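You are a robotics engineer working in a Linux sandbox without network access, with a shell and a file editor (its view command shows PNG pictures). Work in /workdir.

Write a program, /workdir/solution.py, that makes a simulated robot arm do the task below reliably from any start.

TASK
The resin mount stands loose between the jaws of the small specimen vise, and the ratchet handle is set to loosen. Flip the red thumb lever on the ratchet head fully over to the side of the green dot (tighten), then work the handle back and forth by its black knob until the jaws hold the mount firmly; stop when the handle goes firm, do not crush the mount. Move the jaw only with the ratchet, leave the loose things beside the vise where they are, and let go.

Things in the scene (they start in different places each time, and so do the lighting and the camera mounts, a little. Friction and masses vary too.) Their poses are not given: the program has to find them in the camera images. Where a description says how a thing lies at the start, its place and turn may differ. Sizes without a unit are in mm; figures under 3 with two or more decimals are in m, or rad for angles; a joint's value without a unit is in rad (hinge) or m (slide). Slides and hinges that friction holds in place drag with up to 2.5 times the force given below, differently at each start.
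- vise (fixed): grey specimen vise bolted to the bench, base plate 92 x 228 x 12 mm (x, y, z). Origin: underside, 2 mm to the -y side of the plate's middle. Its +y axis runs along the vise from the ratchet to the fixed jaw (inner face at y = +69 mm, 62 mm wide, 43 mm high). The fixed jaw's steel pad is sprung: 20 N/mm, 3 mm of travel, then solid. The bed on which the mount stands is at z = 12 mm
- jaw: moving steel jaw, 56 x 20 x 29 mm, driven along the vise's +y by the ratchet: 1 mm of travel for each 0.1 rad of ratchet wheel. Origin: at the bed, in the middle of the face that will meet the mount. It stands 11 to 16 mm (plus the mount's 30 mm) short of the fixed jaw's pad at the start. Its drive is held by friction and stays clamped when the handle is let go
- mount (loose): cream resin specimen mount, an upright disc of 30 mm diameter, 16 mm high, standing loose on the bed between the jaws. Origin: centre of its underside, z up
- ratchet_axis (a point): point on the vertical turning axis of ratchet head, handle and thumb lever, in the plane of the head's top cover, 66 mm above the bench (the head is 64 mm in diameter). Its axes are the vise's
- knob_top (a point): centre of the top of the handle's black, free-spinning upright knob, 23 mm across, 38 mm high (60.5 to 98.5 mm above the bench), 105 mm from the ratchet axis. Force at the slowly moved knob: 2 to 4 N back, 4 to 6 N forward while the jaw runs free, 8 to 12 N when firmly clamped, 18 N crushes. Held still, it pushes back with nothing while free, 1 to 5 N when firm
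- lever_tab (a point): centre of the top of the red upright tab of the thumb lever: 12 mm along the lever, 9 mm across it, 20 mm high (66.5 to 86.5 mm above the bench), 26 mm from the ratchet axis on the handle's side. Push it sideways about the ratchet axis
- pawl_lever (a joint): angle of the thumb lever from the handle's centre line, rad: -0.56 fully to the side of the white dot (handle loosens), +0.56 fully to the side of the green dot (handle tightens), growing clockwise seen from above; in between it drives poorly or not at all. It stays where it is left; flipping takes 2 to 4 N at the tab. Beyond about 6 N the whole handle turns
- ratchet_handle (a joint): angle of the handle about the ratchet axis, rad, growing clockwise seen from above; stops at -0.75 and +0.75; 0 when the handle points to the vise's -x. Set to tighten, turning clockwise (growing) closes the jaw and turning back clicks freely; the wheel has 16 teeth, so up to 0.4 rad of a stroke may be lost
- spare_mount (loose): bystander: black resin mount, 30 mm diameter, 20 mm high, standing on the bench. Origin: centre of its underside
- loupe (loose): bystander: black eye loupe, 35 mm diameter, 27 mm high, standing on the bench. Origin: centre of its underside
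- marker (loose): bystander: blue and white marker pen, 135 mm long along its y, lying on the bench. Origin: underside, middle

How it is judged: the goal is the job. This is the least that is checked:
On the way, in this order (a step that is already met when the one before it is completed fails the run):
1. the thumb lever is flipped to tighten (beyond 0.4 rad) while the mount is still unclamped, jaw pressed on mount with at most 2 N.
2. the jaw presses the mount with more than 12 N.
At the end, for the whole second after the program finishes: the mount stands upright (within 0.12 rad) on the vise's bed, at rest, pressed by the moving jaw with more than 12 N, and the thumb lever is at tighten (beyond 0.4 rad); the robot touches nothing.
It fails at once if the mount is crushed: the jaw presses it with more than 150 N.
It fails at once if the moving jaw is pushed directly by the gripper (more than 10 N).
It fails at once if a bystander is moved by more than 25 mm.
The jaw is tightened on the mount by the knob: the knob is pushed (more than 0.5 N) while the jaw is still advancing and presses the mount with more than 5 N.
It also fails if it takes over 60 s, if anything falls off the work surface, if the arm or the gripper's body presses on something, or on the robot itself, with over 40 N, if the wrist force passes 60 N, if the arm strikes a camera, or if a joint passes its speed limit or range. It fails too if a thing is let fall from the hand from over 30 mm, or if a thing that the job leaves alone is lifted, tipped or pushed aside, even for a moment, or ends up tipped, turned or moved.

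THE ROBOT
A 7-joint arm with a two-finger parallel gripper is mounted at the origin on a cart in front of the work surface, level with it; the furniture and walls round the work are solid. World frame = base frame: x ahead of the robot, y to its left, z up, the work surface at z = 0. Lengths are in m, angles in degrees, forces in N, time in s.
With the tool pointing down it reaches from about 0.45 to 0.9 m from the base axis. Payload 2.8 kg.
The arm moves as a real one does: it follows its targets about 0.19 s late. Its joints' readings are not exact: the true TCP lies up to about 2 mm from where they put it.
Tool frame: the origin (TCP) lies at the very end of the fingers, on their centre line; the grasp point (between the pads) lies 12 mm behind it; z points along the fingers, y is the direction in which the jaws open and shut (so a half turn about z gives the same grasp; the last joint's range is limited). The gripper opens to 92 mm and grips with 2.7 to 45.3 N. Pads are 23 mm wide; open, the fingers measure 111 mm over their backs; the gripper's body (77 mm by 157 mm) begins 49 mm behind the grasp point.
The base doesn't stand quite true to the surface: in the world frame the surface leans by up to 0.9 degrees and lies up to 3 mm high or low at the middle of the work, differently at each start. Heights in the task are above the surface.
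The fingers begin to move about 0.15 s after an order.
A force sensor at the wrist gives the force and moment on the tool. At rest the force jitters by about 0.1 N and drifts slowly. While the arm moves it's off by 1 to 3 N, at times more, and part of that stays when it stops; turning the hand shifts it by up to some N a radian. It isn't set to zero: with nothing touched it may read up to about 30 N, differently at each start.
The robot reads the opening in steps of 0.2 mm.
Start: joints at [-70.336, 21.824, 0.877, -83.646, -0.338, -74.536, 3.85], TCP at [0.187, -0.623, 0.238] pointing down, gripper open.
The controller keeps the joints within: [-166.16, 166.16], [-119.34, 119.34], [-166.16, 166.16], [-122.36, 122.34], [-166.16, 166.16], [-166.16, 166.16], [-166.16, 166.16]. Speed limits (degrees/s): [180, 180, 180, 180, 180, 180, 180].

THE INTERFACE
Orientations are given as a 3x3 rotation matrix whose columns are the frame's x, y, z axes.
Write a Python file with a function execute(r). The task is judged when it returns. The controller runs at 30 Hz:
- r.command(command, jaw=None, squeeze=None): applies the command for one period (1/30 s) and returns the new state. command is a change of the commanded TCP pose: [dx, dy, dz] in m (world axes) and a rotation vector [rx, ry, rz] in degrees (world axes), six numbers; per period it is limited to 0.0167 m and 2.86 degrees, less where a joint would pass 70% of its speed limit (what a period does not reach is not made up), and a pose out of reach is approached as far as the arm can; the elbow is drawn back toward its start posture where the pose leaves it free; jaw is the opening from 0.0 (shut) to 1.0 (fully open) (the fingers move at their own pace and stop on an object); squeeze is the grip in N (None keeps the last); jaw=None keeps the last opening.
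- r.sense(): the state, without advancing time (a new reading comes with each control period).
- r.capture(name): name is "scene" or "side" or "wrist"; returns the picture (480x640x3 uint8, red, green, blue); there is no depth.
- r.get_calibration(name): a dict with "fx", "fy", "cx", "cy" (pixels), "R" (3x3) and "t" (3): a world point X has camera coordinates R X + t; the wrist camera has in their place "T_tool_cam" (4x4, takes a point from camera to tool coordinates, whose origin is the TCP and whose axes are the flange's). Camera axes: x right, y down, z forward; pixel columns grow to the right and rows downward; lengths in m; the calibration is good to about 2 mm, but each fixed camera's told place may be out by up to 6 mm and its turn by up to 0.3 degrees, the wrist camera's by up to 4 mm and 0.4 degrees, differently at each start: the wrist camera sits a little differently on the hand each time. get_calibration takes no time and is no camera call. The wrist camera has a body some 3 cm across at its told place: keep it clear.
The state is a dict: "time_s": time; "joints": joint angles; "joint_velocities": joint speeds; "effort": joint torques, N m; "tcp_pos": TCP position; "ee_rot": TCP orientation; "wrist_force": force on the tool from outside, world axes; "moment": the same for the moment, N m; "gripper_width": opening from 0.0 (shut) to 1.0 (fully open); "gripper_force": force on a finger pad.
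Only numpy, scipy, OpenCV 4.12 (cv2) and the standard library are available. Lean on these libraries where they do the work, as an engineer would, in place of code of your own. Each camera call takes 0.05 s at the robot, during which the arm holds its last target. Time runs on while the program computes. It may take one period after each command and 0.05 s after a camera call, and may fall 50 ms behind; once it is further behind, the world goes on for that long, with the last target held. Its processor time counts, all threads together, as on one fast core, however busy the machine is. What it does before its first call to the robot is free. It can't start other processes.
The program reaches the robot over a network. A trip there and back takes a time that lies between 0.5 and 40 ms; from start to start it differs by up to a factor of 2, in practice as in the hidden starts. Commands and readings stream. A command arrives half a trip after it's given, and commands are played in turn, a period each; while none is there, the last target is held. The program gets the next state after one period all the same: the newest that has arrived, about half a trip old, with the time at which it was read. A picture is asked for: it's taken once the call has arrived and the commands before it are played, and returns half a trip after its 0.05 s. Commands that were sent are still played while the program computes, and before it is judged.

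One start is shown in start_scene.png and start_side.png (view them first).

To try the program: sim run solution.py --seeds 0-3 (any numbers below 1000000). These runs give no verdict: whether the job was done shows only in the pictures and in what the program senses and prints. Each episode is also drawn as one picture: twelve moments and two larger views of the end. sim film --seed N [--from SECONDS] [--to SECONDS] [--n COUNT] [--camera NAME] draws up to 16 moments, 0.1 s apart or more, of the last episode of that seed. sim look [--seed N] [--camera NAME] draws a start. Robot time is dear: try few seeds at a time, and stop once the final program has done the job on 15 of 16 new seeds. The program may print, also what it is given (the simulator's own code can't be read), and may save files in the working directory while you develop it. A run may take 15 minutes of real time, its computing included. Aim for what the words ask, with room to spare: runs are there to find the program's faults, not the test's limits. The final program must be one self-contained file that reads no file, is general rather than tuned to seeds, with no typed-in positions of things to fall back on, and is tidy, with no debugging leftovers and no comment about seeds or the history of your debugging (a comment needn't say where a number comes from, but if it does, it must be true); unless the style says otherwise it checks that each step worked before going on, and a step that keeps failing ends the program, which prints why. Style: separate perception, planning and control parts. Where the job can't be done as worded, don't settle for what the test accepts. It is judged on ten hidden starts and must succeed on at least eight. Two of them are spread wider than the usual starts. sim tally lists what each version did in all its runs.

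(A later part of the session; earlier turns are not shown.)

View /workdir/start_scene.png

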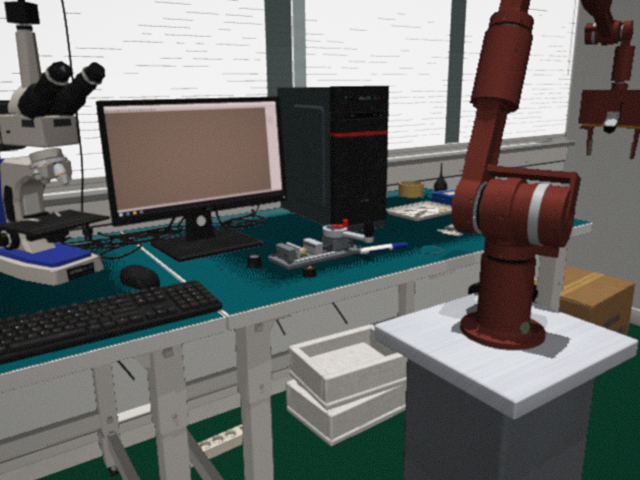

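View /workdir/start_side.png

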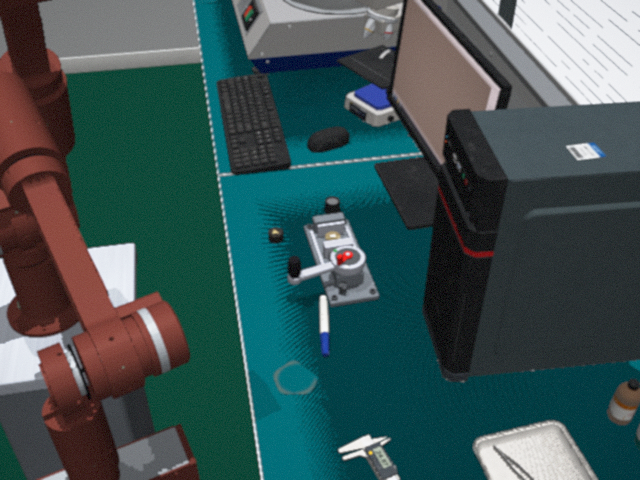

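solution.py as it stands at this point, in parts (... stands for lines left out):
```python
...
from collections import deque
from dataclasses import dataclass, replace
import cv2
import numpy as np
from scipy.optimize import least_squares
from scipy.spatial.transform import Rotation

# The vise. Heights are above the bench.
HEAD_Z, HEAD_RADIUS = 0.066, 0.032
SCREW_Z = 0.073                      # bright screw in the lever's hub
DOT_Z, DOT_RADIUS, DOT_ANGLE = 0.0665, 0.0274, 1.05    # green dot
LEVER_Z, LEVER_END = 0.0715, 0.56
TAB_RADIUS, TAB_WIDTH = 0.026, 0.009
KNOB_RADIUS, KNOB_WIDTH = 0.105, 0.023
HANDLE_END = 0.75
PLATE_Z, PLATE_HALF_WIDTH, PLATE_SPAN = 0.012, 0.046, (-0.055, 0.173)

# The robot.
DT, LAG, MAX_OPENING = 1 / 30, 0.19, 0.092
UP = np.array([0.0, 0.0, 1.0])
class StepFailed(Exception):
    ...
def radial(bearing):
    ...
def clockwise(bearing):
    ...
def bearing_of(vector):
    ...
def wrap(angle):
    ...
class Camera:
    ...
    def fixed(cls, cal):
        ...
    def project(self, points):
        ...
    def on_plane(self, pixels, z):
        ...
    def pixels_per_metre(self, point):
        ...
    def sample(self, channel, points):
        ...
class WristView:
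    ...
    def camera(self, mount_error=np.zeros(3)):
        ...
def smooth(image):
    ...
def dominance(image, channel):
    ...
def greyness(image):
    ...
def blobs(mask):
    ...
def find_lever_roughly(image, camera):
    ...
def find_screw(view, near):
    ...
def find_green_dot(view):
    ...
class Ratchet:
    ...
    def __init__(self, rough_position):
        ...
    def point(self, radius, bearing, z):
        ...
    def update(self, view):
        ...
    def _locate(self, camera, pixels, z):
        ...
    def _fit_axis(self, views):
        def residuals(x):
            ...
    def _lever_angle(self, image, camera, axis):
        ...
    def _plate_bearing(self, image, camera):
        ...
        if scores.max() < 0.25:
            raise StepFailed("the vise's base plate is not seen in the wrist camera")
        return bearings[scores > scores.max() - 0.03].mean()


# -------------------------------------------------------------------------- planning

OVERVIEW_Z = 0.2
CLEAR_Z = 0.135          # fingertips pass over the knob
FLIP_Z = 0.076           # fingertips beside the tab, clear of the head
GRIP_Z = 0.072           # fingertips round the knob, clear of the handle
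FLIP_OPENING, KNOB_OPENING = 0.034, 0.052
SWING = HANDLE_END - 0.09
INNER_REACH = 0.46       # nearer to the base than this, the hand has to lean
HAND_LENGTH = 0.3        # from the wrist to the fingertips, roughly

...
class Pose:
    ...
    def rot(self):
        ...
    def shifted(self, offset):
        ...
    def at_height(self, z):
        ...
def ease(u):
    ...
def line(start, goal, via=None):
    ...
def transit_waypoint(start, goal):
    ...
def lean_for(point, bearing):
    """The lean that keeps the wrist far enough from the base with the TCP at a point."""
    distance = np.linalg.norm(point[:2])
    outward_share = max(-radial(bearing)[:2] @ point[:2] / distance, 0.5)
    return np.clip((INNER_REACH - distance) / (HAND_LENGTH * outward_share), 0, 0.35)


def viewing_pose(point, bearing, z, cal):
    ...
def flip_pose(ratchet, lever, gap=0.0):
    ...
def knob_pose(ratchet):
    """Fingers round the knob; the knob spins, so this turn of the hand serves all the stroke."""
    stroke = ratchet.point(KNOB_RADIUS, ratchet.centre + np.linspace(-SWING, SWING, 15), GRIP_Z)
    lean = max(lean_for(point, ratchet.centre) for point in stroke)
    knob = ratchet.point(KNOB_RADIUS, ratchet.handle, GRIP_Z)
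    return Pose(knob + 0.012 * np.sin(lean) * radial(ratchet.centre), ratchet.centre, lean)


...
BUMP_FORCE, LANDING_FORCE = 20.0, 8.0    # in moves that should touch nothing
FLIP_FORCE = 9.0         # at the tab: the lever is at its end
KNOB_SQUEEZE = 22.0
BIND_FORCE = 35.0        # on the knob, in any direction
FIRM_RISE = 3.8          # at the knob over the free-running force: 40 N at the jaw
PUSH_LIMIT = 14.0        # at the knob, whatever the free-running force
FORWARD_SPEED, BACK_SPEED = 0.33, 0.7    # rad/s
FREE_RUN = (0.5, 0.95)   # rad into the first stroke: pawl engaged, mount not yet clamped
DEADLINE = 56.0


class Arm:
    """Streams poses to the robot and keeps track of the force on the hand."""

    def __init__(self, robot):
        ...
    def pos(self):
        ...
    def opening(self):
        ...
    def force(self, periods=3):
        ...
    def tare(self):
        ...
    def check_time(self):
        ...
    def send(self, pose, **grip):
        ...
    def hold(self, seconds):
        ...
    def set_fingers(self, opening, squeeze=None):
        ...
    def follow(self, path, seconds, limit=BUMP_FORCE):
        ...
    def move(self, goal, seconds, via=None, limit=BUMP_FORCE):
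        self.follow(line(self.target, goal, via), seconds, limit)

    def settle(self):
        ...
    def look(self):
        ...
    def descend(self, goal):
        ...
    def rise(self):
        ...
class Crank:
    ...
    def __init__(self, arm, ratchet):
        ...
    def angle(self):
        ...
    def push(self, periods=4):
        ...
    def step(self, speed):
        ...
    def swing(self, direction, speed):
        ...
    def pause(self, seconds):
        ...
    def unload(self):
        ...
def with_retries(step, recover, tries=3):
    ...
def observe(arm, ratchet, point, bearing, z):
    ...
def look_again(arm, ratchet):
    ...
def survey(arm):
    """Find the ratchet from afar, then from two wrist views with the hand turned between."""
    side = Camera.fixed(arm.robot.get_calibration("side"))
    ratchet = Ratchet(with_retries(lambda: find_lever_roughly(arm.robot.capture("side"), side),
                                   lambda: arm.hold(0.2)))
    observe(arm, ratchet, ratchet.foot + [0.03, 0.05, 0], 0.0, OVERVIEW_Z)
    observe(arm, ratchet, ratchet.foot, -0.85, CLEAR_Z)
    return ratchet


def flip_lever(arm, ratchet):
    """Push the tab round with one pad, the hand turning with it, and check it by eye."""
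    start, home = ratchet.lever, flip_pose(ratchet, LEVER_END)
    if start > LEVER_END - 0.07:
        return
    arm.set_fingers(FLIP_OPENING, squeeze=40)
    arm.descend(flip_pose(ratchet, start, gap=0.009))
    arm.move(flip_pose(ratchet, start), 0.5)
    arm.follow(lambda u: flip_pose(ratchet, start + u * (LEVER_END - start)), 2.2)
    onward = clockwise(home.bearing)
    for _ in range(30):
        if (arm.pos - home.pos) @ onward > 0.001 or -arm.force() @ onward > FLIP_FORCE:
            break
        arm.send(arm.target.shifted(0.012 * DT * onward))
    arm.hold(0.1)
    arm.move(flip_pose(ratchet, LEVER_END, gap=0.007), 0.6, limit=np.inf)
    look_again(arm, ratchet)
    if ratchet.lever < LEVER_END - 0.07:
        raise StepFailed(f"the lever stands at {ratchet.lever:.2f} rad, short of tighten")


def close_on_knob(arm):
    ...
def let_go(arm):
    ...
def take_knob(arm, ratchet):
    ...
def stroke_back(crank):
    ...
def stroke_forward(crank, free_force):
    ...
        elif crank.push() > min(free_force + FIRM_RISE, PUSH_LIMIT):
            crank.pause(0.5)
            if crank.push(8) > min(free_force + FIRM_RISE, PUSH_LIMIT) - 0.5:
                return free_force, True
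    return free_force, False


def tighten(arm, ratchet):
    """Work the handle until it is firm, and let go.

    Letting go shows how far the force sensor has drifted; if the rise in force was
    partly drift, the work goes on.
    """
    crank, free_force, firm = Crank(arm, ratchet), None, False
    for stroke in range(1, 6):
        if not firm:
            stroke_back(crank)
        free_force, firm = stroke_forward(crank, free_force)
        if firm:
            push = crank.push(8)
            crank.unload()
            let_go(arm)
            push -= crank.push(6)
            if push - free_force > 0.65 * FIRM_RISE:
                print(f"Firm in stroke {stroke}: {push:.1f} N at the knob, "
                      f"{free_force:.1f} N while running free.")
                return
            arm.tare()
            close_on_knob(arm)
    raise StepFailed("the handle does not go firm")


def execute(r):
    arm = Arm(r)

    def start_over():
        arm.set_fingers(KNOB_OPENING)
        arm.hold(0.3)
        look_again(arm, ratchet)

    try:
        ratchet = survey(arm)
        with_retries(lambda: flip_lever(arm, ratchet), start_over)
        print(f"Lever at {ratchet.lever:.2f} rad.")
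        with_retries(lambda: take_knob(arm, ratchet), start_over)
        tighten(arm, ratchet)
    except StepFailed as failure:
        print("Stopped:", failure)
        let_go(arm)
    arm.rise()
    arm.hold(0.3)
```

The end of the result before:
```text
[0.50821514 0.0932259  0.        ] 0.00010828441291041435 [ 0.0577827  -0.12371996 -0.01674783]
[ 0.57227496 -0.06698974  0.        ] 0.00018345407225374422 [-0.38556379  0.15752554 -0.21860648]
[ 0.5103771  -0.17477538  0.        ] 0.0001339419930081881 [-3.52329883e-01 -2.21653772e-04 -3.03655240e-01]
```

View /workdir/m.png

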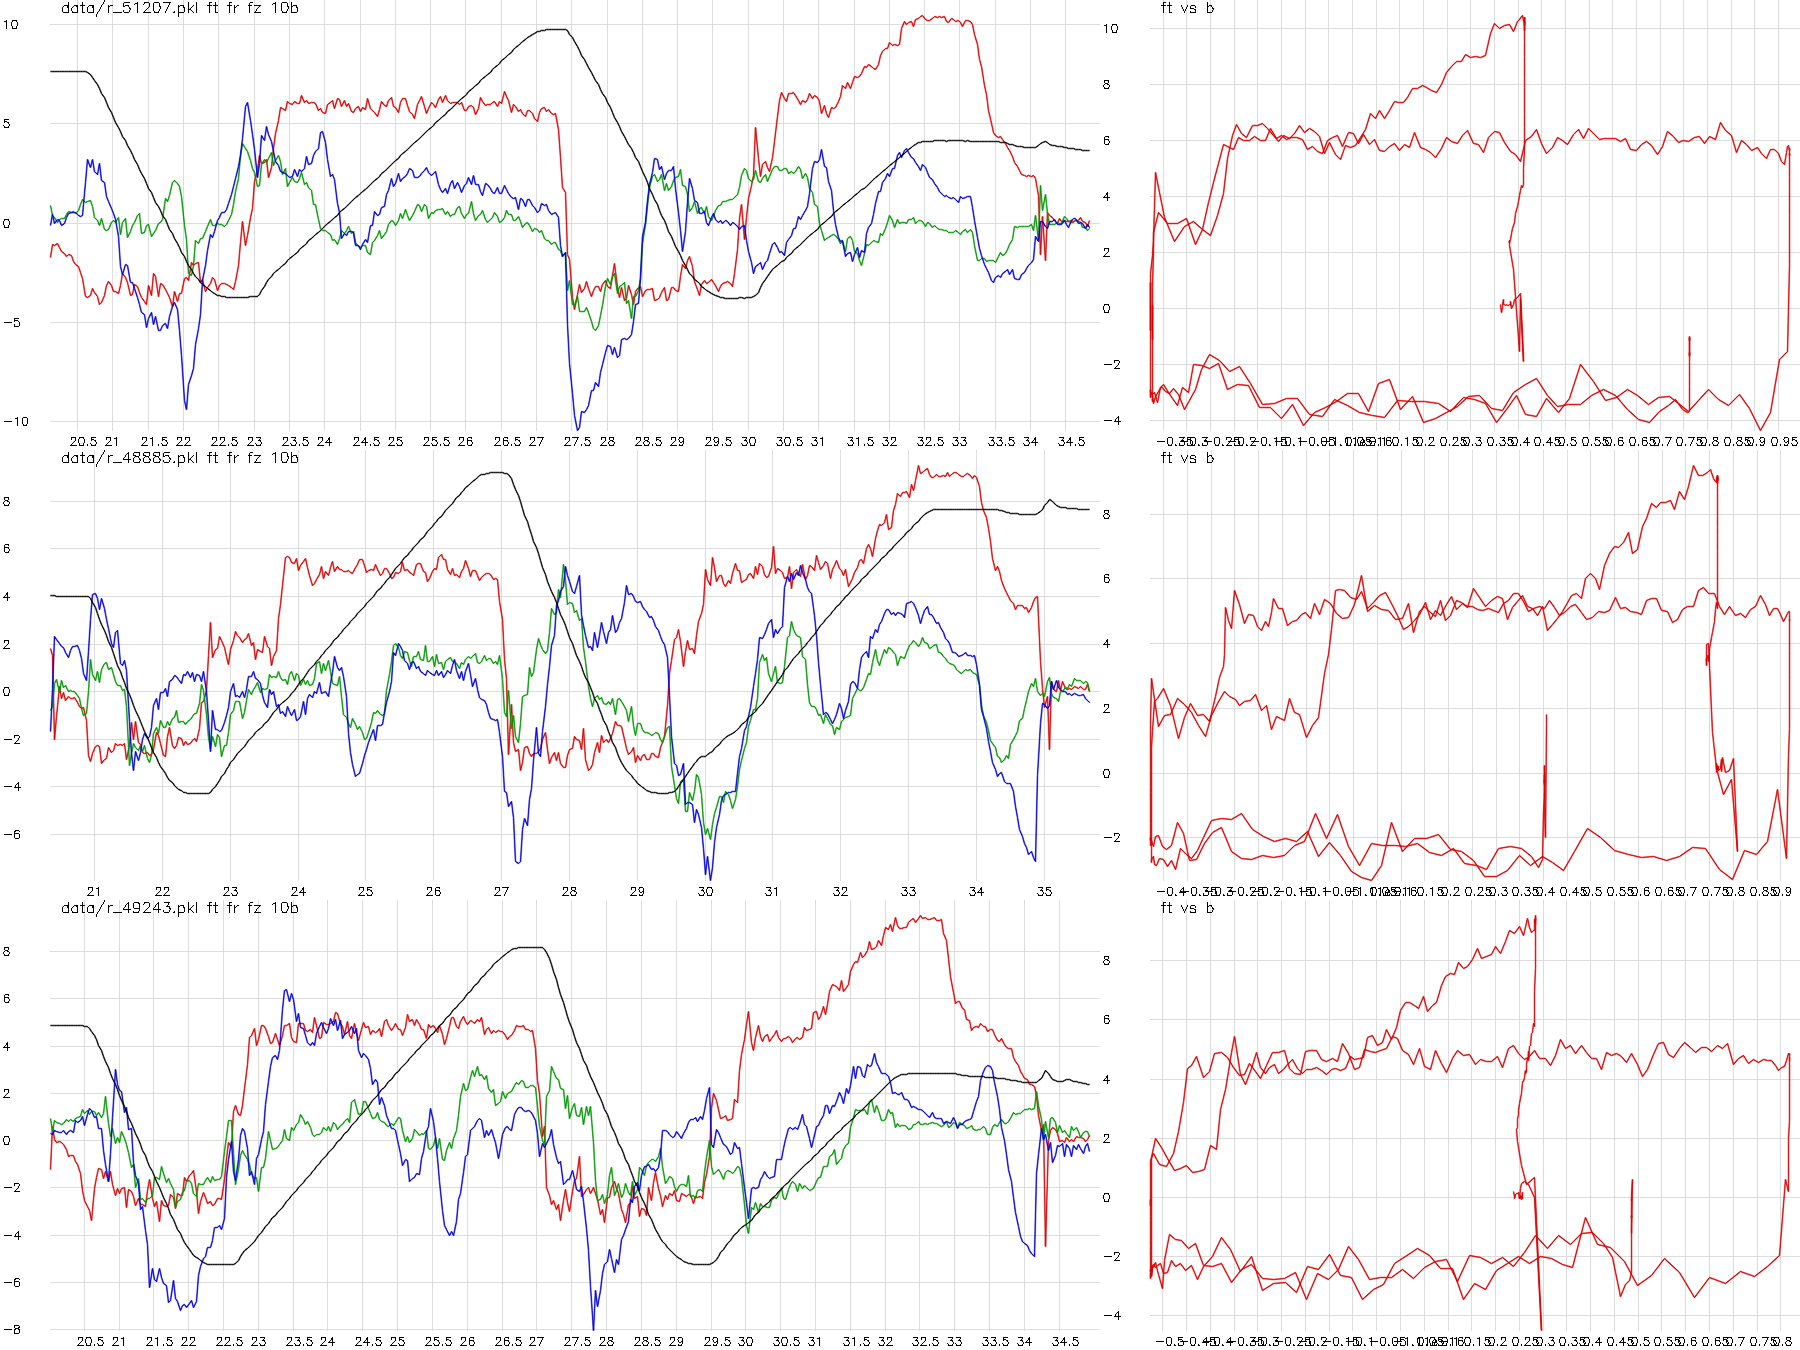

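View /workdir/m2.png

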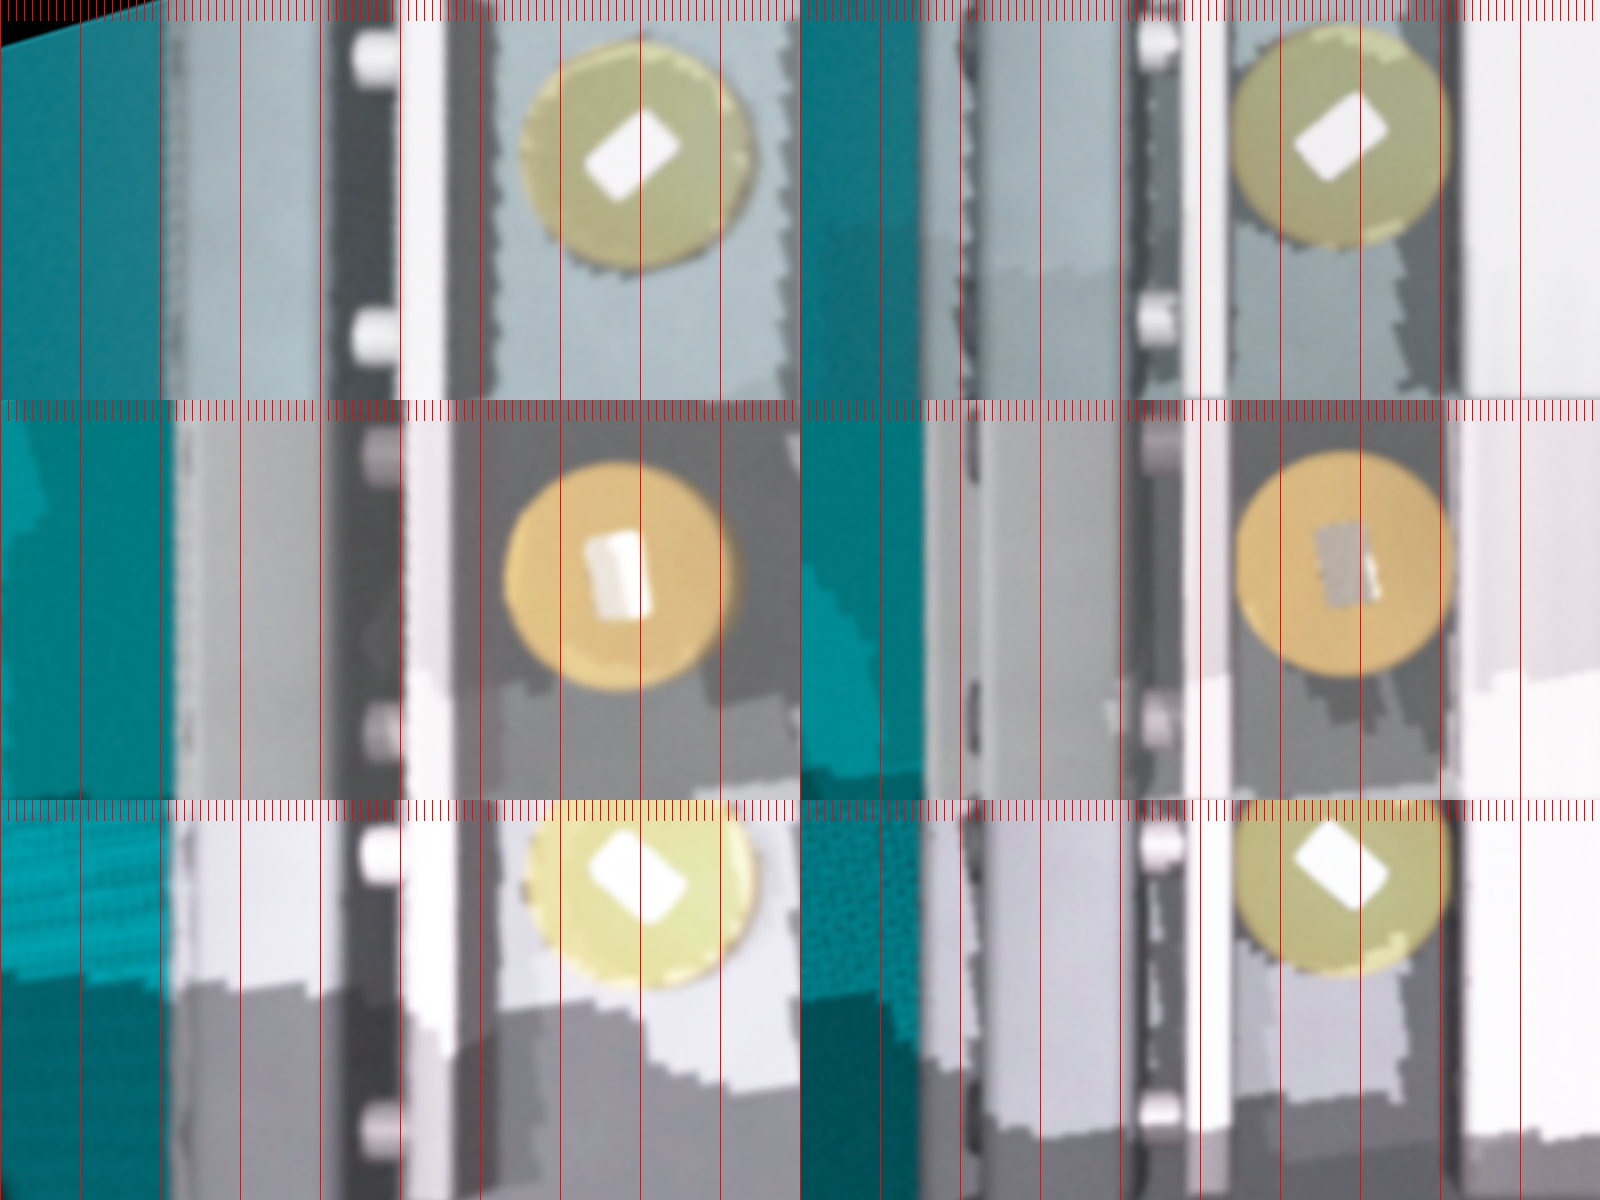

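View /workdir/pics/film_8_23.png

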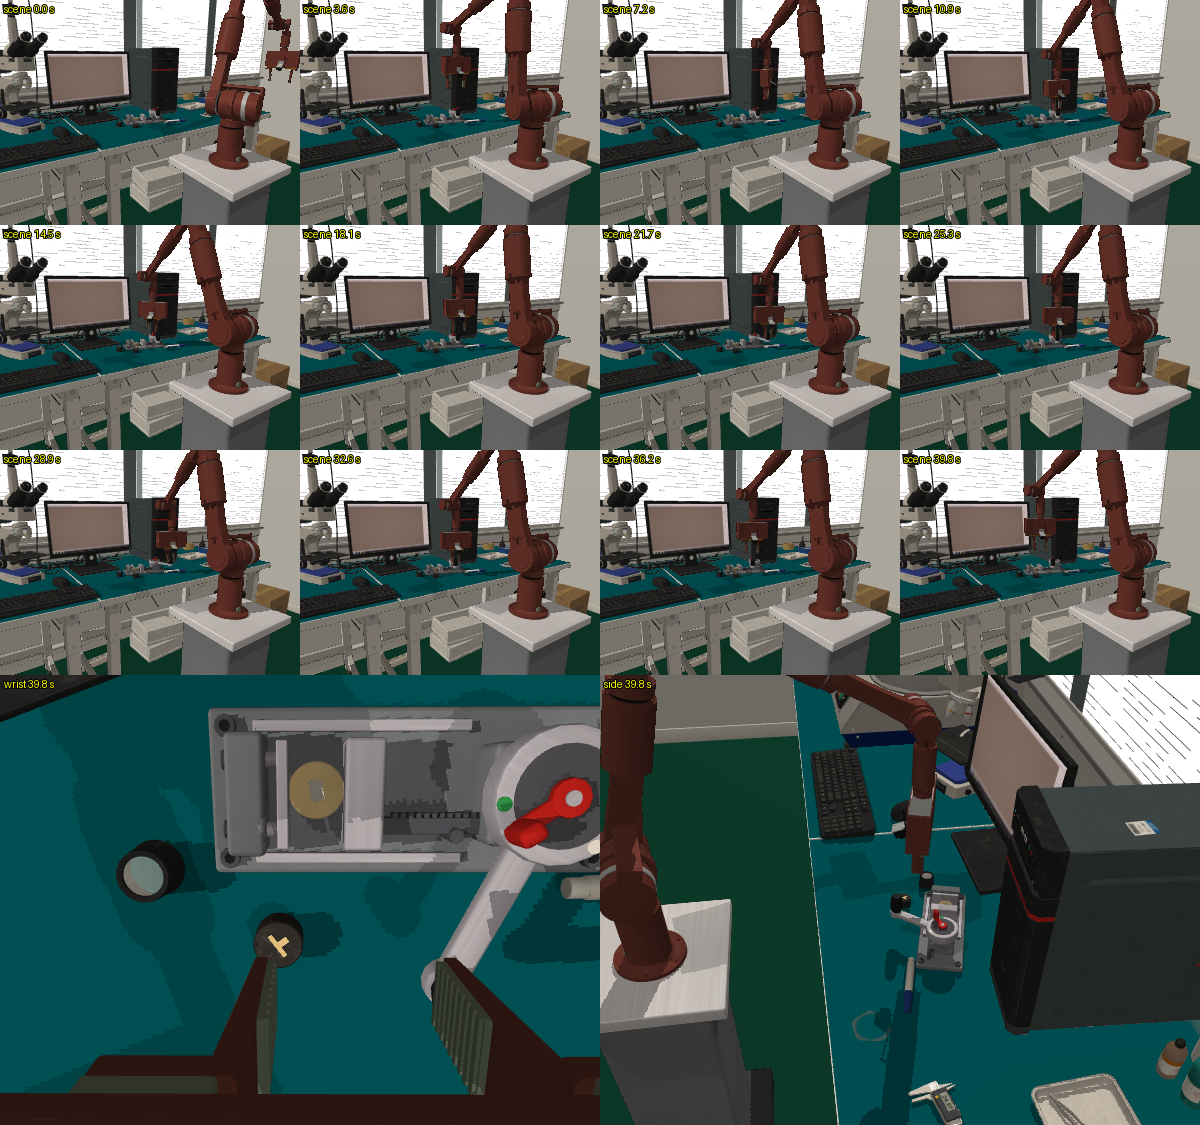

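```bash
cd /workdir; python3 - <<'E'
s=open('solution.py').read()
def rep(a,b):
    global s
    assert s.count(a)==1,a
    s=s.replace(a,b)
rep('''    """The lean that keeps the wrist far enough from the base with the TCP at a point."""''',
'''    """The lean that keeps the wrist within reach, yet back from things behind the vise."""''')
rep("(HAND_LENGTH * outward_share), 0, 0.35)","(HAND_LENGTH * outward_share), -0.2, 0.35)")
rep("lean = max(lean_for(point, ratchet.centre) for point in stroke)","lean = max(0, *(lean_for(point, ratchet.centre) for point in stroke))")
rep("ratchet.foot, -0.85, CLEAR_Z","ratchet.foot, 0.75, CLEAR_Z")
rep('''        self.follow(line(self.target, goal, via), seconds, limit)''','''        turning = abs(wrap(goal.bearing - self.target.bearing)) / MEAN_TURN_RATE
        self.follow(line(self.target, goal, via), max(seconds, turning), limit)''')
rep("DEADLINE = 56.0","MEAN_TURN_RATE = 0.75    # rad/s of the hand: an eased move peaks at 1.9 times this\nDEADLINE = 56.0")
open('solution.py','w').write(s)
E
cat > clr.py <<'E'
import pickle,sys,numpy as np
pts=np.array([[x,y,z] for x in(-.0385,0,.0385) for y in np.linspace(-.0785,.0785,9) for z in(-.061,-.15)]+[[.067+.018*np.cos(a),-.017+.018*np.sin(a),-.144] for a in np.arange(0,6.3,.5)])
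for f in sys.argv[1:]:
    D=pickle.load(open(f,'rb'));best=(9,0)
    for c,k,s in D['log']:
        W=s['tcp_pos']+pts@s['ee_rot'].T
        d=np.hypot(np.maximum(.65-W[:,0],0),np.maximum(np.maximum(W[:,1]+.125,-.3-W[:,1]),0)).min()
        best=min(best,(d,s['time_s']))
    print(f,'PC clearance',np.round(best,3),'max rot',max(np.linalg.norm(c[3:]) for c,k,s in D['log']).round(2))
E
cat solution.py wrap.txt > dev.py; sim run dev.py --seeds 31,26,28; python3 clr.py $(ls -t data/r_*)
```

```text
seed 31: ran (39.69 s)
  peaks (forces smoothed over 0.04 s; joint_speed as a share of its limit): {'wrist_N': 16.97, 'joint_speed': 0.54}
  printed:
    view [ 0.5849 -0.0597  0.0011] [-0.     -0.      0.0011] c 0.008 h 0.011 l -0.505
    view [ 0.5835 -0.0559  0.0013] [-0.0013 -0.0037  0.0013] c 0.008 h 0.012 l -0.525
    view [ 0.5831 -0.0563  0.0013] [-0.0012 -0.0032  0.0012] c 0.008 h 0.023 l 0.563
    Lever at 0.56 rad.
    Firm in stroke 2: 10.7 N at the knob, 6.1 N while running free.
    T 36.375
    min j4 -116.49046275130655
    data/r_48531.pkl
seed 26: ran (41.39 s)
  peaks (forces smoothed over 0.04 s; joint_speed as a share of its limit): {'wrist_N': 16.7, 'joint_speed': 0.53}
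  printed:
    view [ 0.5602 -0.1659  0.0001] [-0.     -0.      0.0001] c -0.169 h 0.418 l -0.496
    view [ 0.5634 -0.166   0.0002] [0.0031 0.0003 0.0002] c -0.169 h 0.420 l -0.516
    view [ 0.5632 -0.1661  0.0001] [0.0032 0.0005 0.0001] c -0.169 h 0.420 l 0.559
    Lever at 0.56 rad.
    Firm in stroke 2: 11.2 N at the knob, 6.6 N while running free.
    T 37.475
    min j4 -116.5111908938252
    data/r_49536.pkl
seed 28: ran (41.19 s)
  peaks (forces smoothed over 0.04 s; joint_speed as a share of its limit): {'wrist_N': 12.58, 'joint_speed': 0.54}
  printed:
    view [0.5967 0.0721 0.0005] [-0.     -0.      0.0005] c -0.359 h -0.459 l -0.557
    view [0.595  0.0721 0.0009] [-0.0017 -0.0001  0.0009] c -0.359 h -0.460 l -0.549
    view [0.5934 0.0705 0.0009] [-0.0023  0.0021  0.0008] c -0.359 h -0.445 l 0.560
    Lever at 0.56 rad.
    Firm in stroke 2: 10.2 N at the knob, 5.9 N while running free.
    T 37.6417
    min j4 -115.07663397673996
    data/r_49620.pkl
seed 26 drawn, picture: /workdir/pics/film_11_26.png
seed 28 drawn, picture: /workdir/pics/film_11_28.png
seed 31 drawn, picture: /workdir/pics/film_11_31.png
3 run
data/r_49536.pkl PC clearance [ 0.029 14.525] max rot 2.71
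data/r_49620.pkl PC clearance [ 0.065 24.108] max rot 2.69
data/r_48531.pkl PC clearance [0.028 9.125] max rot 2.73
data/r_49243.pkl PC clearance [ 0.053 13.492] max rot 2.34
data/r_51207.pkl PC clearance [0.133 2.417] max rot 3.04
data/r_48885.pkl PC clearance [0.024 6.233] max rot 2.34
data/r_50068.pkl PC clearance [ 0.041 23.975] max rot 2.34
```

```bash
cd /workdir; python3 - <<'E'
s=open('solution.py').read()
def rep(a,b):
    global s
    assert s.count(a)==1,a
    s=s.replace(a,b)
rep('''        tighten(arm, ratchet)
    except StepFailed as failure:
        print("Stopped:", failure)
        let_go(arm)
    arm.rise()
    arm.hold(0.3)
''','''        tighten(arm, ratchet)
        withdraw(arm, ratchet)
        print("Done.")
    except StepFailed as failure:
        print("Stopped:", failure)
        let_go(arm)
        arm.rise()
''')
rep('''def execute(r):''','''def withdraw(arm, ratchet):
    """Lift clear, stop over the vise and see that the lever has stayed at tighten."""
    arm.rise()
    observe(arm, ratchet, ratchet.foot + 0.06 * clockwise(ratchet.centre), ratchet.centre, CLEAR_Z)
    check_lever(ratchet)


def execute(r):''')
rep('''    if ratchet.lever < LEVER_END - 0.07:
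        raise StepFailed(f"the lever stands at {ratchet.lever:.2f} rad, short of tighten")
''','''    check_lever(ratchet)
''')
rep('''def flip_lever(''','''def check_lever(ratchet):
    if ratchet.lever < LEVER_HOME:
        raise StepFailed(f"the lever stands at {ratchet.lever:.2f} rad, short of tighten")


def flip_lever(''')
rep("if start > LEVER_END - 0.07:","if start >= LEVER_HOME:")
rep("LEVER_Z, LEVER_END = 0.0715, 0.56\n","LEVER_Z, LEVER_END = 0.0715, 0.56\nLEVER_HOME = LEVER_END - 0.06        # seen beyond this, the lever is fully over\n")
rep('''    observe(arm, ratchet, ratchet.foot + [0.03, 0.05, 0], 0.0, OVERVIEW_Z)''','''    observe(arm, ratchet, ratchet.foot + OVERVIEW_OFFSET, 0.0, OVERVIEW_Z)''')
rep("OVERVIEW_Z = 0.2\n","OVERVIEW_Z = 0.2\nOVERVIEW_OFFSET = np.array([0.03, 0.05, 0.0])    # from the lever, to take in the base plate\n")
rep("maxlen=15","maxlen=8")
rep("    onward = clockwise(home.bearing)\n","    onward = clockwise(home.bearing)    # the arm gives under load: press on until it is there\n")
open('solution.py','w').write(s)
E
cat solution.py > fault.py; cat >> fault.py <<'E'

_n = dict(flip=0, knob=0, go=0)
_fp, _kp, _lg, _fl = flip_pose, knob_pose, let_go, flip_lever
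def flip_pose(r, lever, gap=0.0):
    return _fp(r, min(lever, 0.1) if _n['flip'] == 1 else lever, gap)
def flip_lever(a, r):
    _n['flip'] += 1; return _fl(a, r)
def let_go(arm):
    _lg(arm); _n['go'] += 1
    if _n['go'] == 1: arm._bias = arm._bias + 2.5 * clockwise(arm.target.bearing); print('drift injected', arm.state['time_s'])
E
sim run fault.py --seeds 2
```

```text
seed 2: ran (54.66 s)
  peaks (forces smoothed over 0.04 s; joint_speed as a share of its limit): {'wrist_N': 11.8, 'joint_speed': 0.51}
  printed:
    Trying again: the lever stands at 0.21 rad, short of tighten
    Lever at 0.57 rad.
    drift injected 47.0083
    Firm in stroke 3: 9.6 N at the knob, 4.4 N while running free.
    Done.
seed 2 drawn, picture: /workdir/pics/film_12_2.png
1 run
```

```bash
cd /workdir; sim run solution.py --seeds 1000-1007
```

```text
seed 1000: ran (37.73 s)
  peaks (forces smoothed over 0.04 s; joint_speed as a share of its limit): {'wrist_N': 14.39, 'joint_speed': 0.53}
  printed:
    Lever at 0.56 rad.
    Firm in stroke 2: 9.3 N at the knob, 5.1 N while running free.
    Done.
seed 1001: ran (38.76 s)
  peaks (forces smoothed over 0.04 s; joint_speed as a share of its limit): {'wrist_N': 11.01, 'joint_speed': 0.5}
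  printed:
    Lever at 0.57 rad.
    Firm in stroke 2: 9.3 N at the knob, 4.8 N while running free.
    Done.
seed 1002: ran (40.63 s)
  peaks (forces smoothed over 0.04 s; joint_speed as a share of its limit): {'wrist_N': 13.52, 'joint_speed': 0.51}
  printed:
    Lever at 0.56 rad.
    Firm in stroke 2: 10.3 N at the knob, 5.0 N while running free.
    Done.
seed 1003: ran (39.86 s)
  peaks (forces smoothed over 0.04 s; joint_speed as a share of its limit): {'wrist_N': 13.14, 'joint_speed': 0.56}
  printed:
    Lever at 0.56 rad.
    Firm in stroke 2: 9.5 N at the knob, 5.6 N while running free.
    Done.
seed 1004: ran (39.16 s)
  peaks (forces smoothed over 0.04 s; joint_speed as a share of its limit): {'wrist_N': 14.95, 'joint_speed': 0.51}
  printed:
    Lever at 0.56 rad.
    Firm in stroke 2: 9.9 N at the knob, 5.3 N while running free.
    Done.
seed 1005: ran (38.96 s)
  peaks (forces smoothed over 0.04 s; joint_speed as a share of its limit): {'wrist_N': 11.77, 'joint_speed': 0.55}
  printed:
    Lever at 0.56 rad.
    Firm in stroke 2: 10.5 N at the knob, 5.7 N while running free.
    Done.
seed 1006: ran (39.66 s)
  peaks (forces smoothed over 0.04 s; joint_speed as a share of its limit): {'wrist_N': 15.89, 'joint_speed': 0.46}
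  printed:
    Lever at 0.56 rad.
    Firm in stroke 2: 11.3 N at the knob, 6.1 N while running free.
    Done.
seed 1007: ran (37.96 s)
  peaks (forces smoothed over 0.04 s; joint_speed as a share of its limit): {'wrist_N': 16.39, 'joint_speed': 0.52}
  printed:
    Lever at 0.57 rad.
    Firm in stroke 2: 10.2 N at the knob, 6.0 N while running free.
    Done.
seed 1000 drawn, picture: /workdir/pics/film_20_1000.png
seed 1001 drawn, picture: /workdir/pics/film_20_1001.png
seed 1002 drawn, picture: /workdir/pics/film_20_1002.png
seed 1003 drawn, picture: /workdir/pics/film_20_1003.png
seed 1004 drawn, picture: /workdir/pics/film_20_1004.png
seed 1005 drawn, picture: /workdir/pics/film_20_1005.png
seed 1006 drawn, picture: /workdir/pics/film_20_1006.png
seed 1007 drawn, picture: /workdir/pics/film_20_1007.png
8 run
```

```bash
cd /workdir; sim run solution.py --seeds 1008-1015 | grep -v drawn; sim tally; python3 -c "
import cv2,numpy as np,glob
ims=[cv2.resize(cv2.imread(glob.glob(f'pics/film_*_{i}.png')[0])[675:1025,:600],(480,280),interpolation=cv2.INTER_AREA) for i in range(1000,1016)]
cv2.imwrite('m.png',np.vstack([np.hstack(ims[i:i+4]) for i in range(0,16,4)]))"
```

View /workdir/m.png

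```text
seed 1008: ran (39.43 s)
  peaks (forces smoothed over 0.04 s; joint_speed as a share of its limit): {'wrist_N': 11.52, 'joint_speed': 0.57}
  printed:
    Lever at 0.56 rad.
    Firm in stroke 2: 9.1 N at the knob, 5.2 N while running free.
    Done.
seed 1009: ran (39.03 s)
  peaks (forces smoothed over 0.04 s; joint_speed as a share of its limit): {'wrist_N': 17.08, 'joint_speed': 0.43}
  printed:
    Lever at 0.56 rad.
    Firm in stroke 2: 11.6 N at the knob, 6.5 N while running free.
    Done.
seed 1010: ran (22.12 s)
  peaks (forces smoothed over 0.04 s; joint_speed as a share of its limit): {'wrist_N': 32.19, 'joint_speed': 0.53}
  printed:
    Trying again: the hand met something unexpected
    Trying again: the hand met something unexpected
    Stopped: the hand met something unexpected
seed 1011: ran (40.23 s)
  peaks (forces smoothed over 0.04 s; joint_speed as a share of its limit): {'wrist_N': 10.16, 'joint_speed': 0.43}
  printed:
    Lever at 0.57 rad.
    Firm in stroke 2: 9.4 N at the knob, 5.4 N while running free.
    Done.
seed 1012: ran (39.23 s)
  peaks (forces smoothed over 0.04 s; joint_speed as a share of its limit): {'wrist_N': 14.7, 'joint_speed': 0.56}
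  printed:
    Lever at 0.56 rad.
    Firm in stroke 2: 10.7 N at the knob, 6.7 N while running free.
    Done.
seed 1013: ran (38.53 s)
  peaks (forces smoothed over 0.04 s; joint_speed as a share of its limit): {'wrist_N': 16.24, 'joint_speed': 0.54}
  printed:
    Lever at 0.56 rad.
    Firm in stroke 2: 11.0 N at the knob, 6.8 N while running free.
    Done.
seed 1014: ran (39.73 s)
  peaks (forces smoothed over 0.04 s; joint_speed as a share of its limit): {'wrist_N': 11.62, 'joint_speed': 0.56}
  printed:
    Lever at 0.56 rad.
    Firm in stroke 2: 10.3 N at the knob, 5.5 N while running free.
    Done.
seed 1015: ran (39.49 s)
  peaks (forces smoothed over 0.04 s; joint_speed as a share of its limit): {'wrist_N': 15.37, 'joint_speed': 0.54}
  printed:
    Lever at 0.57 rad.
    Firm in stroke 2: 11.3 N at the knob, 6.2 N while running free.
    Done.
8 run
version 1, p0.py: 1 runs, on seeds 0; peak wrist force 0 N, highest fall 0 mm, largest shift of a thing to be left alone 0 mm
version 2, p1.py: 3 runs, on seeds 0-1,5; peak wrist force 1 N, highest fall 0 mm, largest shift of a thing to be left alone 0 mm
version 3, dev.py: 1 runs, on seeds 1; peak wrist force 16 N, highest fall 0 mm, largest shift of a thing to be left alone 0 mm
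version 4, dev.py: 3 runs, on seeds 5,15,23; peak wrist force 17 N, highest fall 0 mm, largest shift of a thing to be left alone 0 mm
version 5, dev.py: 3 runs, on seeds 26,28,31; peak wrist force 17 N, highest fall 0 mm, largest shift of a thing to be left alone 0 mm
version 6, fault.py: 1 runs, on seeds 2; peak wrist force 12 N, highest fall 0 mm, largest shift of a thing to be left alone 0 mm
version 7, solution.py as it stands: 16 runs, on seeds 1000-1015; peak wrist force 32 N, highest fall 0 mm, largest shift of a thing to be left alone 0 mm
```

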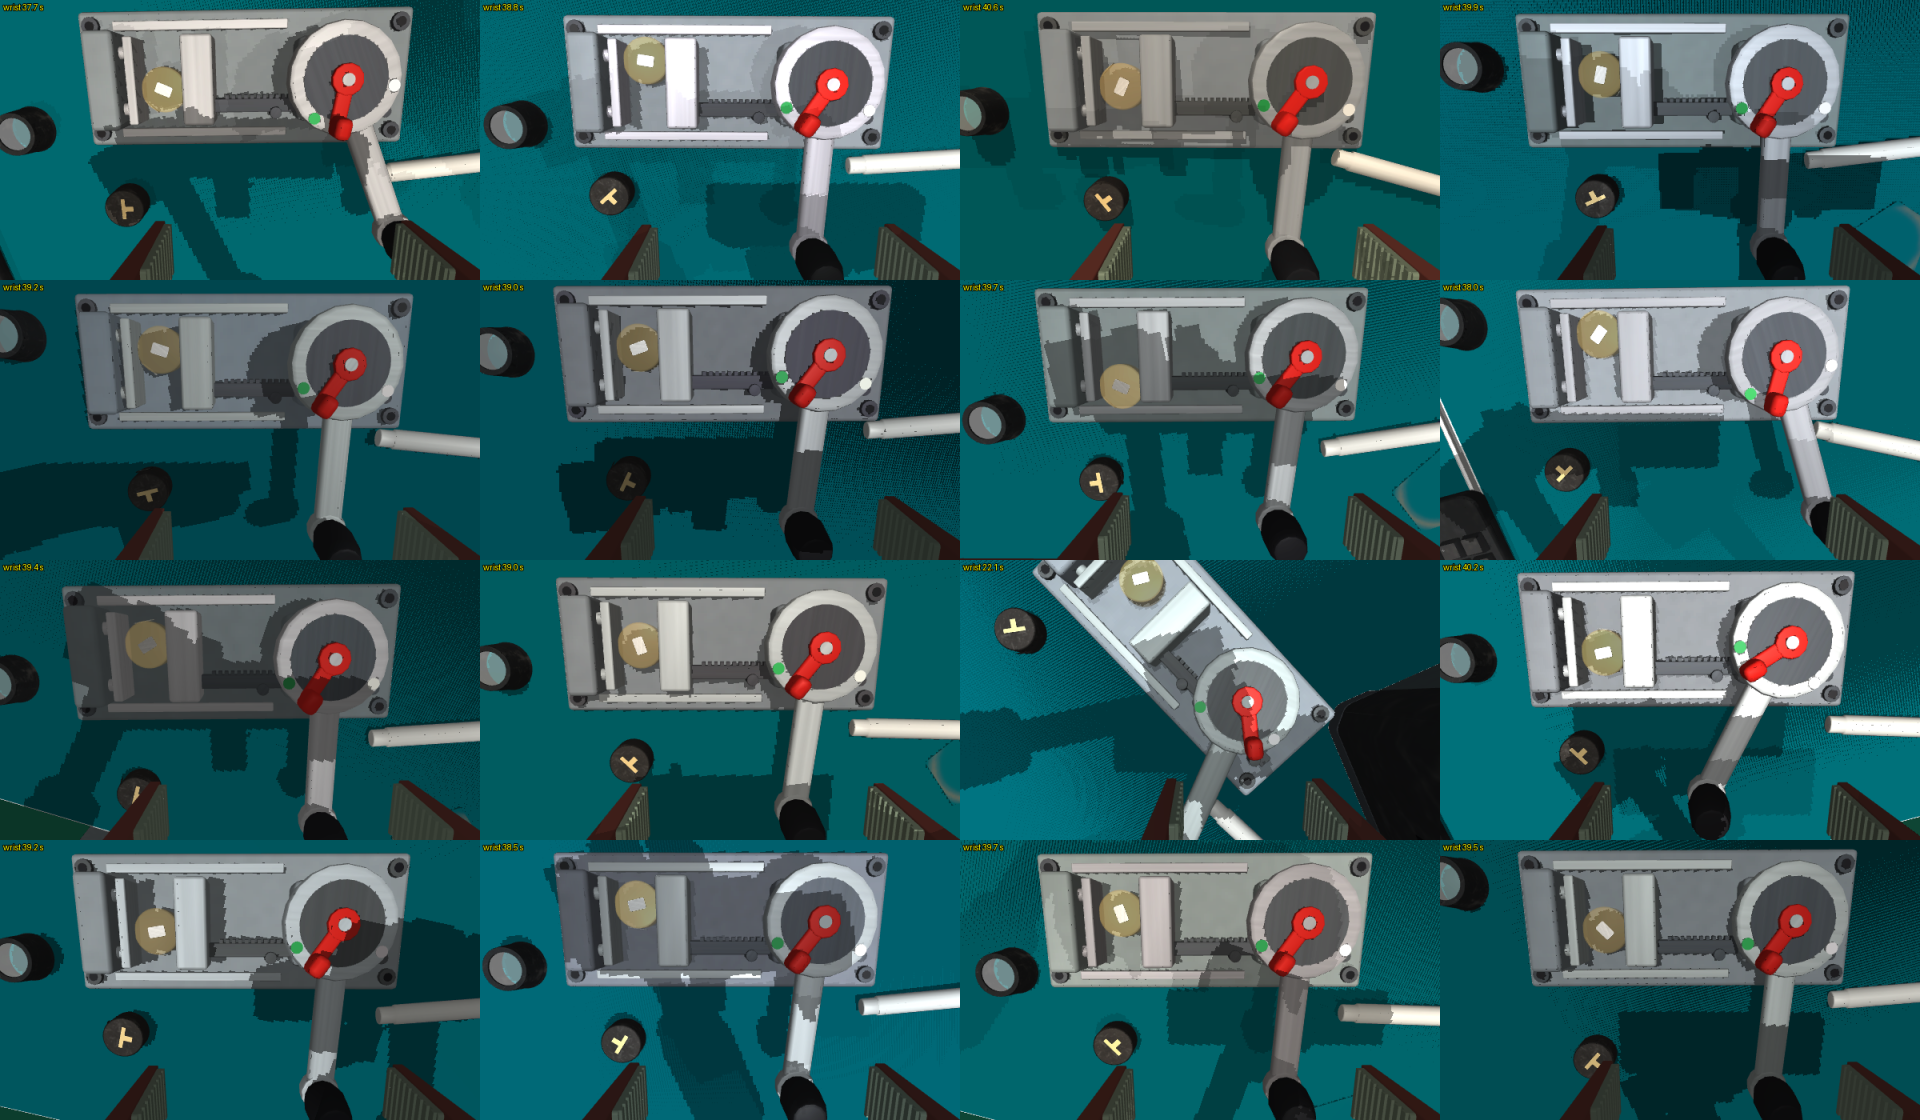

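```bash
cd /workdir; f=$(sim film --seed 1010 --from 7 --to 10.5 --n 8 --camera side | grep -o '/workdir.*png'); cp $f m.png; cat solution.py | sed -n '/the task/,$p' | head -150; python3 -m pyflakes solution.py 2>&1 | head
```

View /workdir/m.png

```text
# -------------------------------------------------------------------------- the task

def with_retries(step, recover, tries=3):
    for left in reversed(range(tries)):
        try:
            return step()
        except StepFailed as failure:
            if not left:
                raise
            print("Trying again:", failure)
            recover()


def observe(arm, ratchet, point, bearing, z):
    """Update the ratchet from a view of a point, moving a little if the view is no good."""
    arm.check_time()
    cal = arm.robot.get_calibration("wrist")
    pose = viewing_pose(point, bearing, z, cal)
    arm.set_fingers(MAX_OPENING)
    if np.linalg.norm(pose.pos - arm.pos) > 0.25:
        arm.move(pose, 3.5, via=transit_waypoint(arm.pos, pose.pos))
    else:
        arm.move(pose, 1.3)
    with_retries(lambda: ratchet.update(arm.look()),
                 lambda: arm.move(arm.target.shifted(np.array([0.008, 0.015, 0.015])), 0.7))


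def look_again(arm, ratchet):
    arm.rise()
    observe(arm, ratchet, ratchet.foot, ratchet.handle, CLEAR_Z)


def survey(arm):
    """Find the ratchet from afar, then from two wrist views with the hand turned between."""
    side = Camera.fixed(arm.robot.get_calibration("side"))
    ratchet = Ratchet(with_retries(lambda: find_lever_roughly(arm.robot.capture("side"), side),
                                   lambda: arm.hold(0.2)))
    observe(arm, ratchet, ratchet.foot + OVERVIEW_OFFSET, 0.0, OVERVIEW_Z)
    observe(arm, ratchet, ratchet.foot, 0.75, CLEAR_Z)
    return ratchet


def check_lever(ratchet):
    if ratchet.lever < LEVER_HOME:
        raise StepFailed(f"the lever stands at {ratchet.lever:.2f} rad, short of tighten")


def flip_lever(arm, ratchet):
    """Push the tab round with one pad, the hand turning with it, and check it by eye."""
    start, home = ratchet.lever, flip_pose(ratchet, LEVER_END)
    if start >= LEVER_HOME:
        return
    arm.set_fingers(FLIP_OPENING, squeeze=40)
    arm.descend(flip_pose(ratchet, start, gap=0.009))
    arm.move(flip_pose(ratchet, start), 0.5)
    arm.follow(lambda u: flip_pose(ratchet, start + u * (LEVER_END - start)), 2.2)
    onward = clockwise(home.bearing)    # the arm gives under load: press on until it is there
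    for _ in range(30):
        if (arm.pos - home.pos) @ onward > 0.001 or -arm.force() @ onward > FLIP_FORCE:
            break
        arm.send(arm.target.shifted(0.012 * DT * onward))
    arm.hold(0.1)
    arm.move(flip_pose(ratchet, LEVER_END, gap=0.007), 0.6, limit=np.inf)
    look_again(arm, ratchet)
    check_lever(ratchet)


def close_on_knob(arm):
    arm.set_fingers(0.0, squeeze=KNOB_SQUEEZE)
    arm.hold(0.6)
    if abs(arm.opening - KNOB_WIDTH) > 0.004:
        raise StepFailed("the fingers did not close on the knob")


def let_go(arm):
    arm.set_fingers(KNOB_OPENING)
    arm.hold(0.7)


def take_knob(arm, ratchet):
    arm.set_fingers(KNOB_OPENING)
    arm.descend(knob_pose(ratchet))
    close_on_knob(arm)


def stroke_back(crank):
    for _ in crank.swing(-1, BACK_SPEED):
        if crank.push() < -PUSH_LIMIT:
            raise StepFailed("the handle does not click back")


def stroke_forward(crank, free_force):
    """Push to the end of the stroke or until the handle goes firm.

    Returns the free-running force, measured on the way if it was None, and whether it is firm.
    """
    start, samples = crank.angle, []
    for _ in crank.swing(+1, FORWARD_SPEED):
        if free_force is None:
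            if crank.angle - start > FREE_RUN[0]:
                samples.append(crank.push(1))
            if crank.angle - start > FREE_RUN[1]:
                free_force = np.median(samples)
            elif crank.push() > PUSH_LIMIT:
                raise StepFailed("the handle is stiff before the jaw can have met the mount")
        elif crank.push() > min(free_force + FIRM_RISE, PUSH_LIMIT):
            crank.pause(0.5)
            if crank.push(8) > min(free_force + FIRM_RISE, PUSH_LIMIT) - 0.5:
                return free_force, True
    return free_force, False


def tighten(arm, ratchet):
    """Work the handle until it is firm, and let go.

    Letting go shows how far the force sensor has drifted; if the rise in force was
    partly drift, the work goes on.
    """
    crank, free_force, firm = Crank(arm, ratchet), None, False
    for stroke in range(1, 6):
        if not firm:
            stroke_back(crank)
        free_force, firm = stroke_forward(crank, free_force)
        if firm:
            push = crank.push(8)
            crank.unload()
            let_go(arm)
            push -= crank.push(6)
            if push - free_force > 0.65 * FIRM_RISE:
                print(f"Firm in stroke {stroke}: {push:.1f} N at the knob, "
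                      f"{free_force:.1f} N while running free.")
                return
            arm.tare()
            close_on_knob(arm)
    raise StepFailed("the handle does not go firm")


def withdraw(arm, ratchet):
    """Lift clear, stop over the vise and see that the lever has stayed at tighten."""
    arm.rise()
    observe(arm, ratchet, ratchet.foot + 0.06 * clockwise(ratchet.centre), ratchet.centre, CLEAR_Z)
    check_lever(ratchet)


def execute(r):
    arm = Arm(r)

    def start_over():
        arm.set_fingers(KNOB_OPENING)
        arm.hold(0.3)
```

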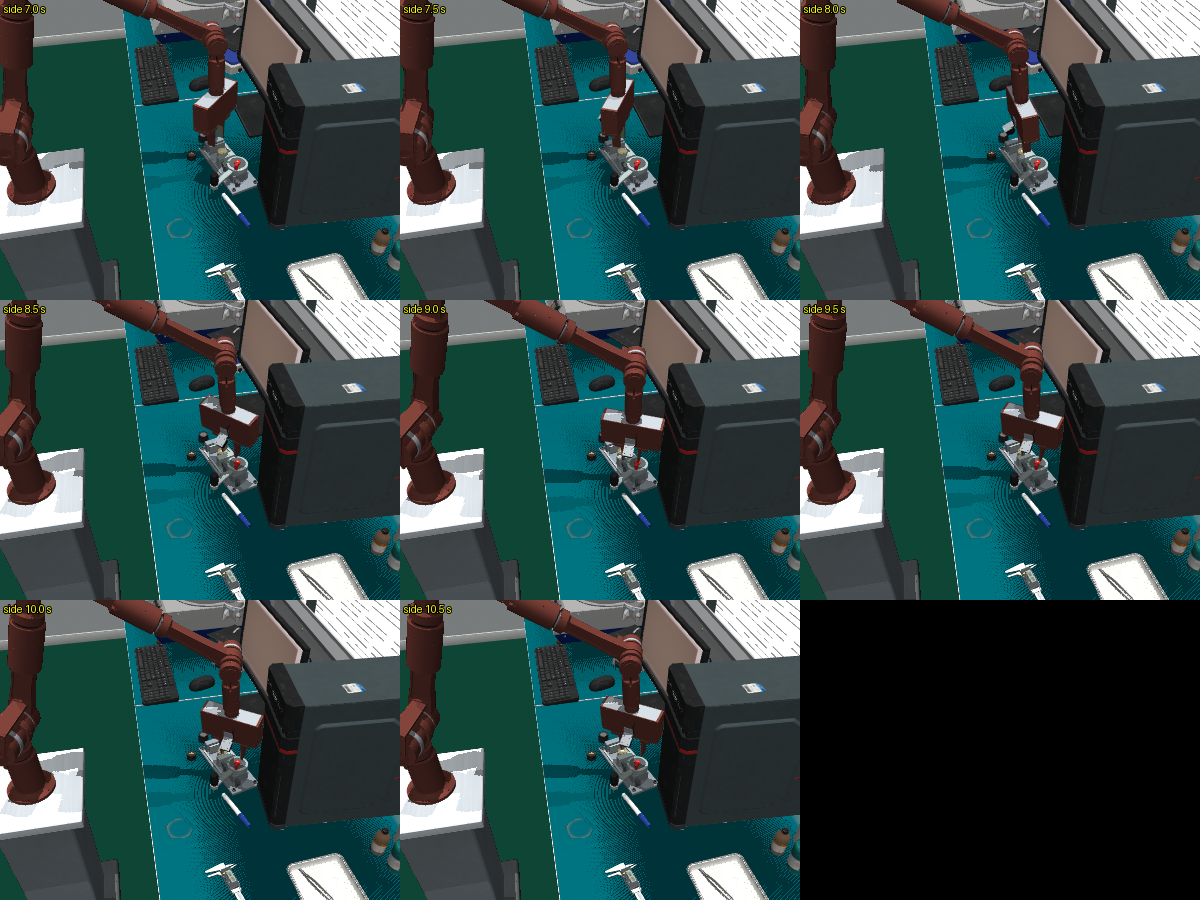

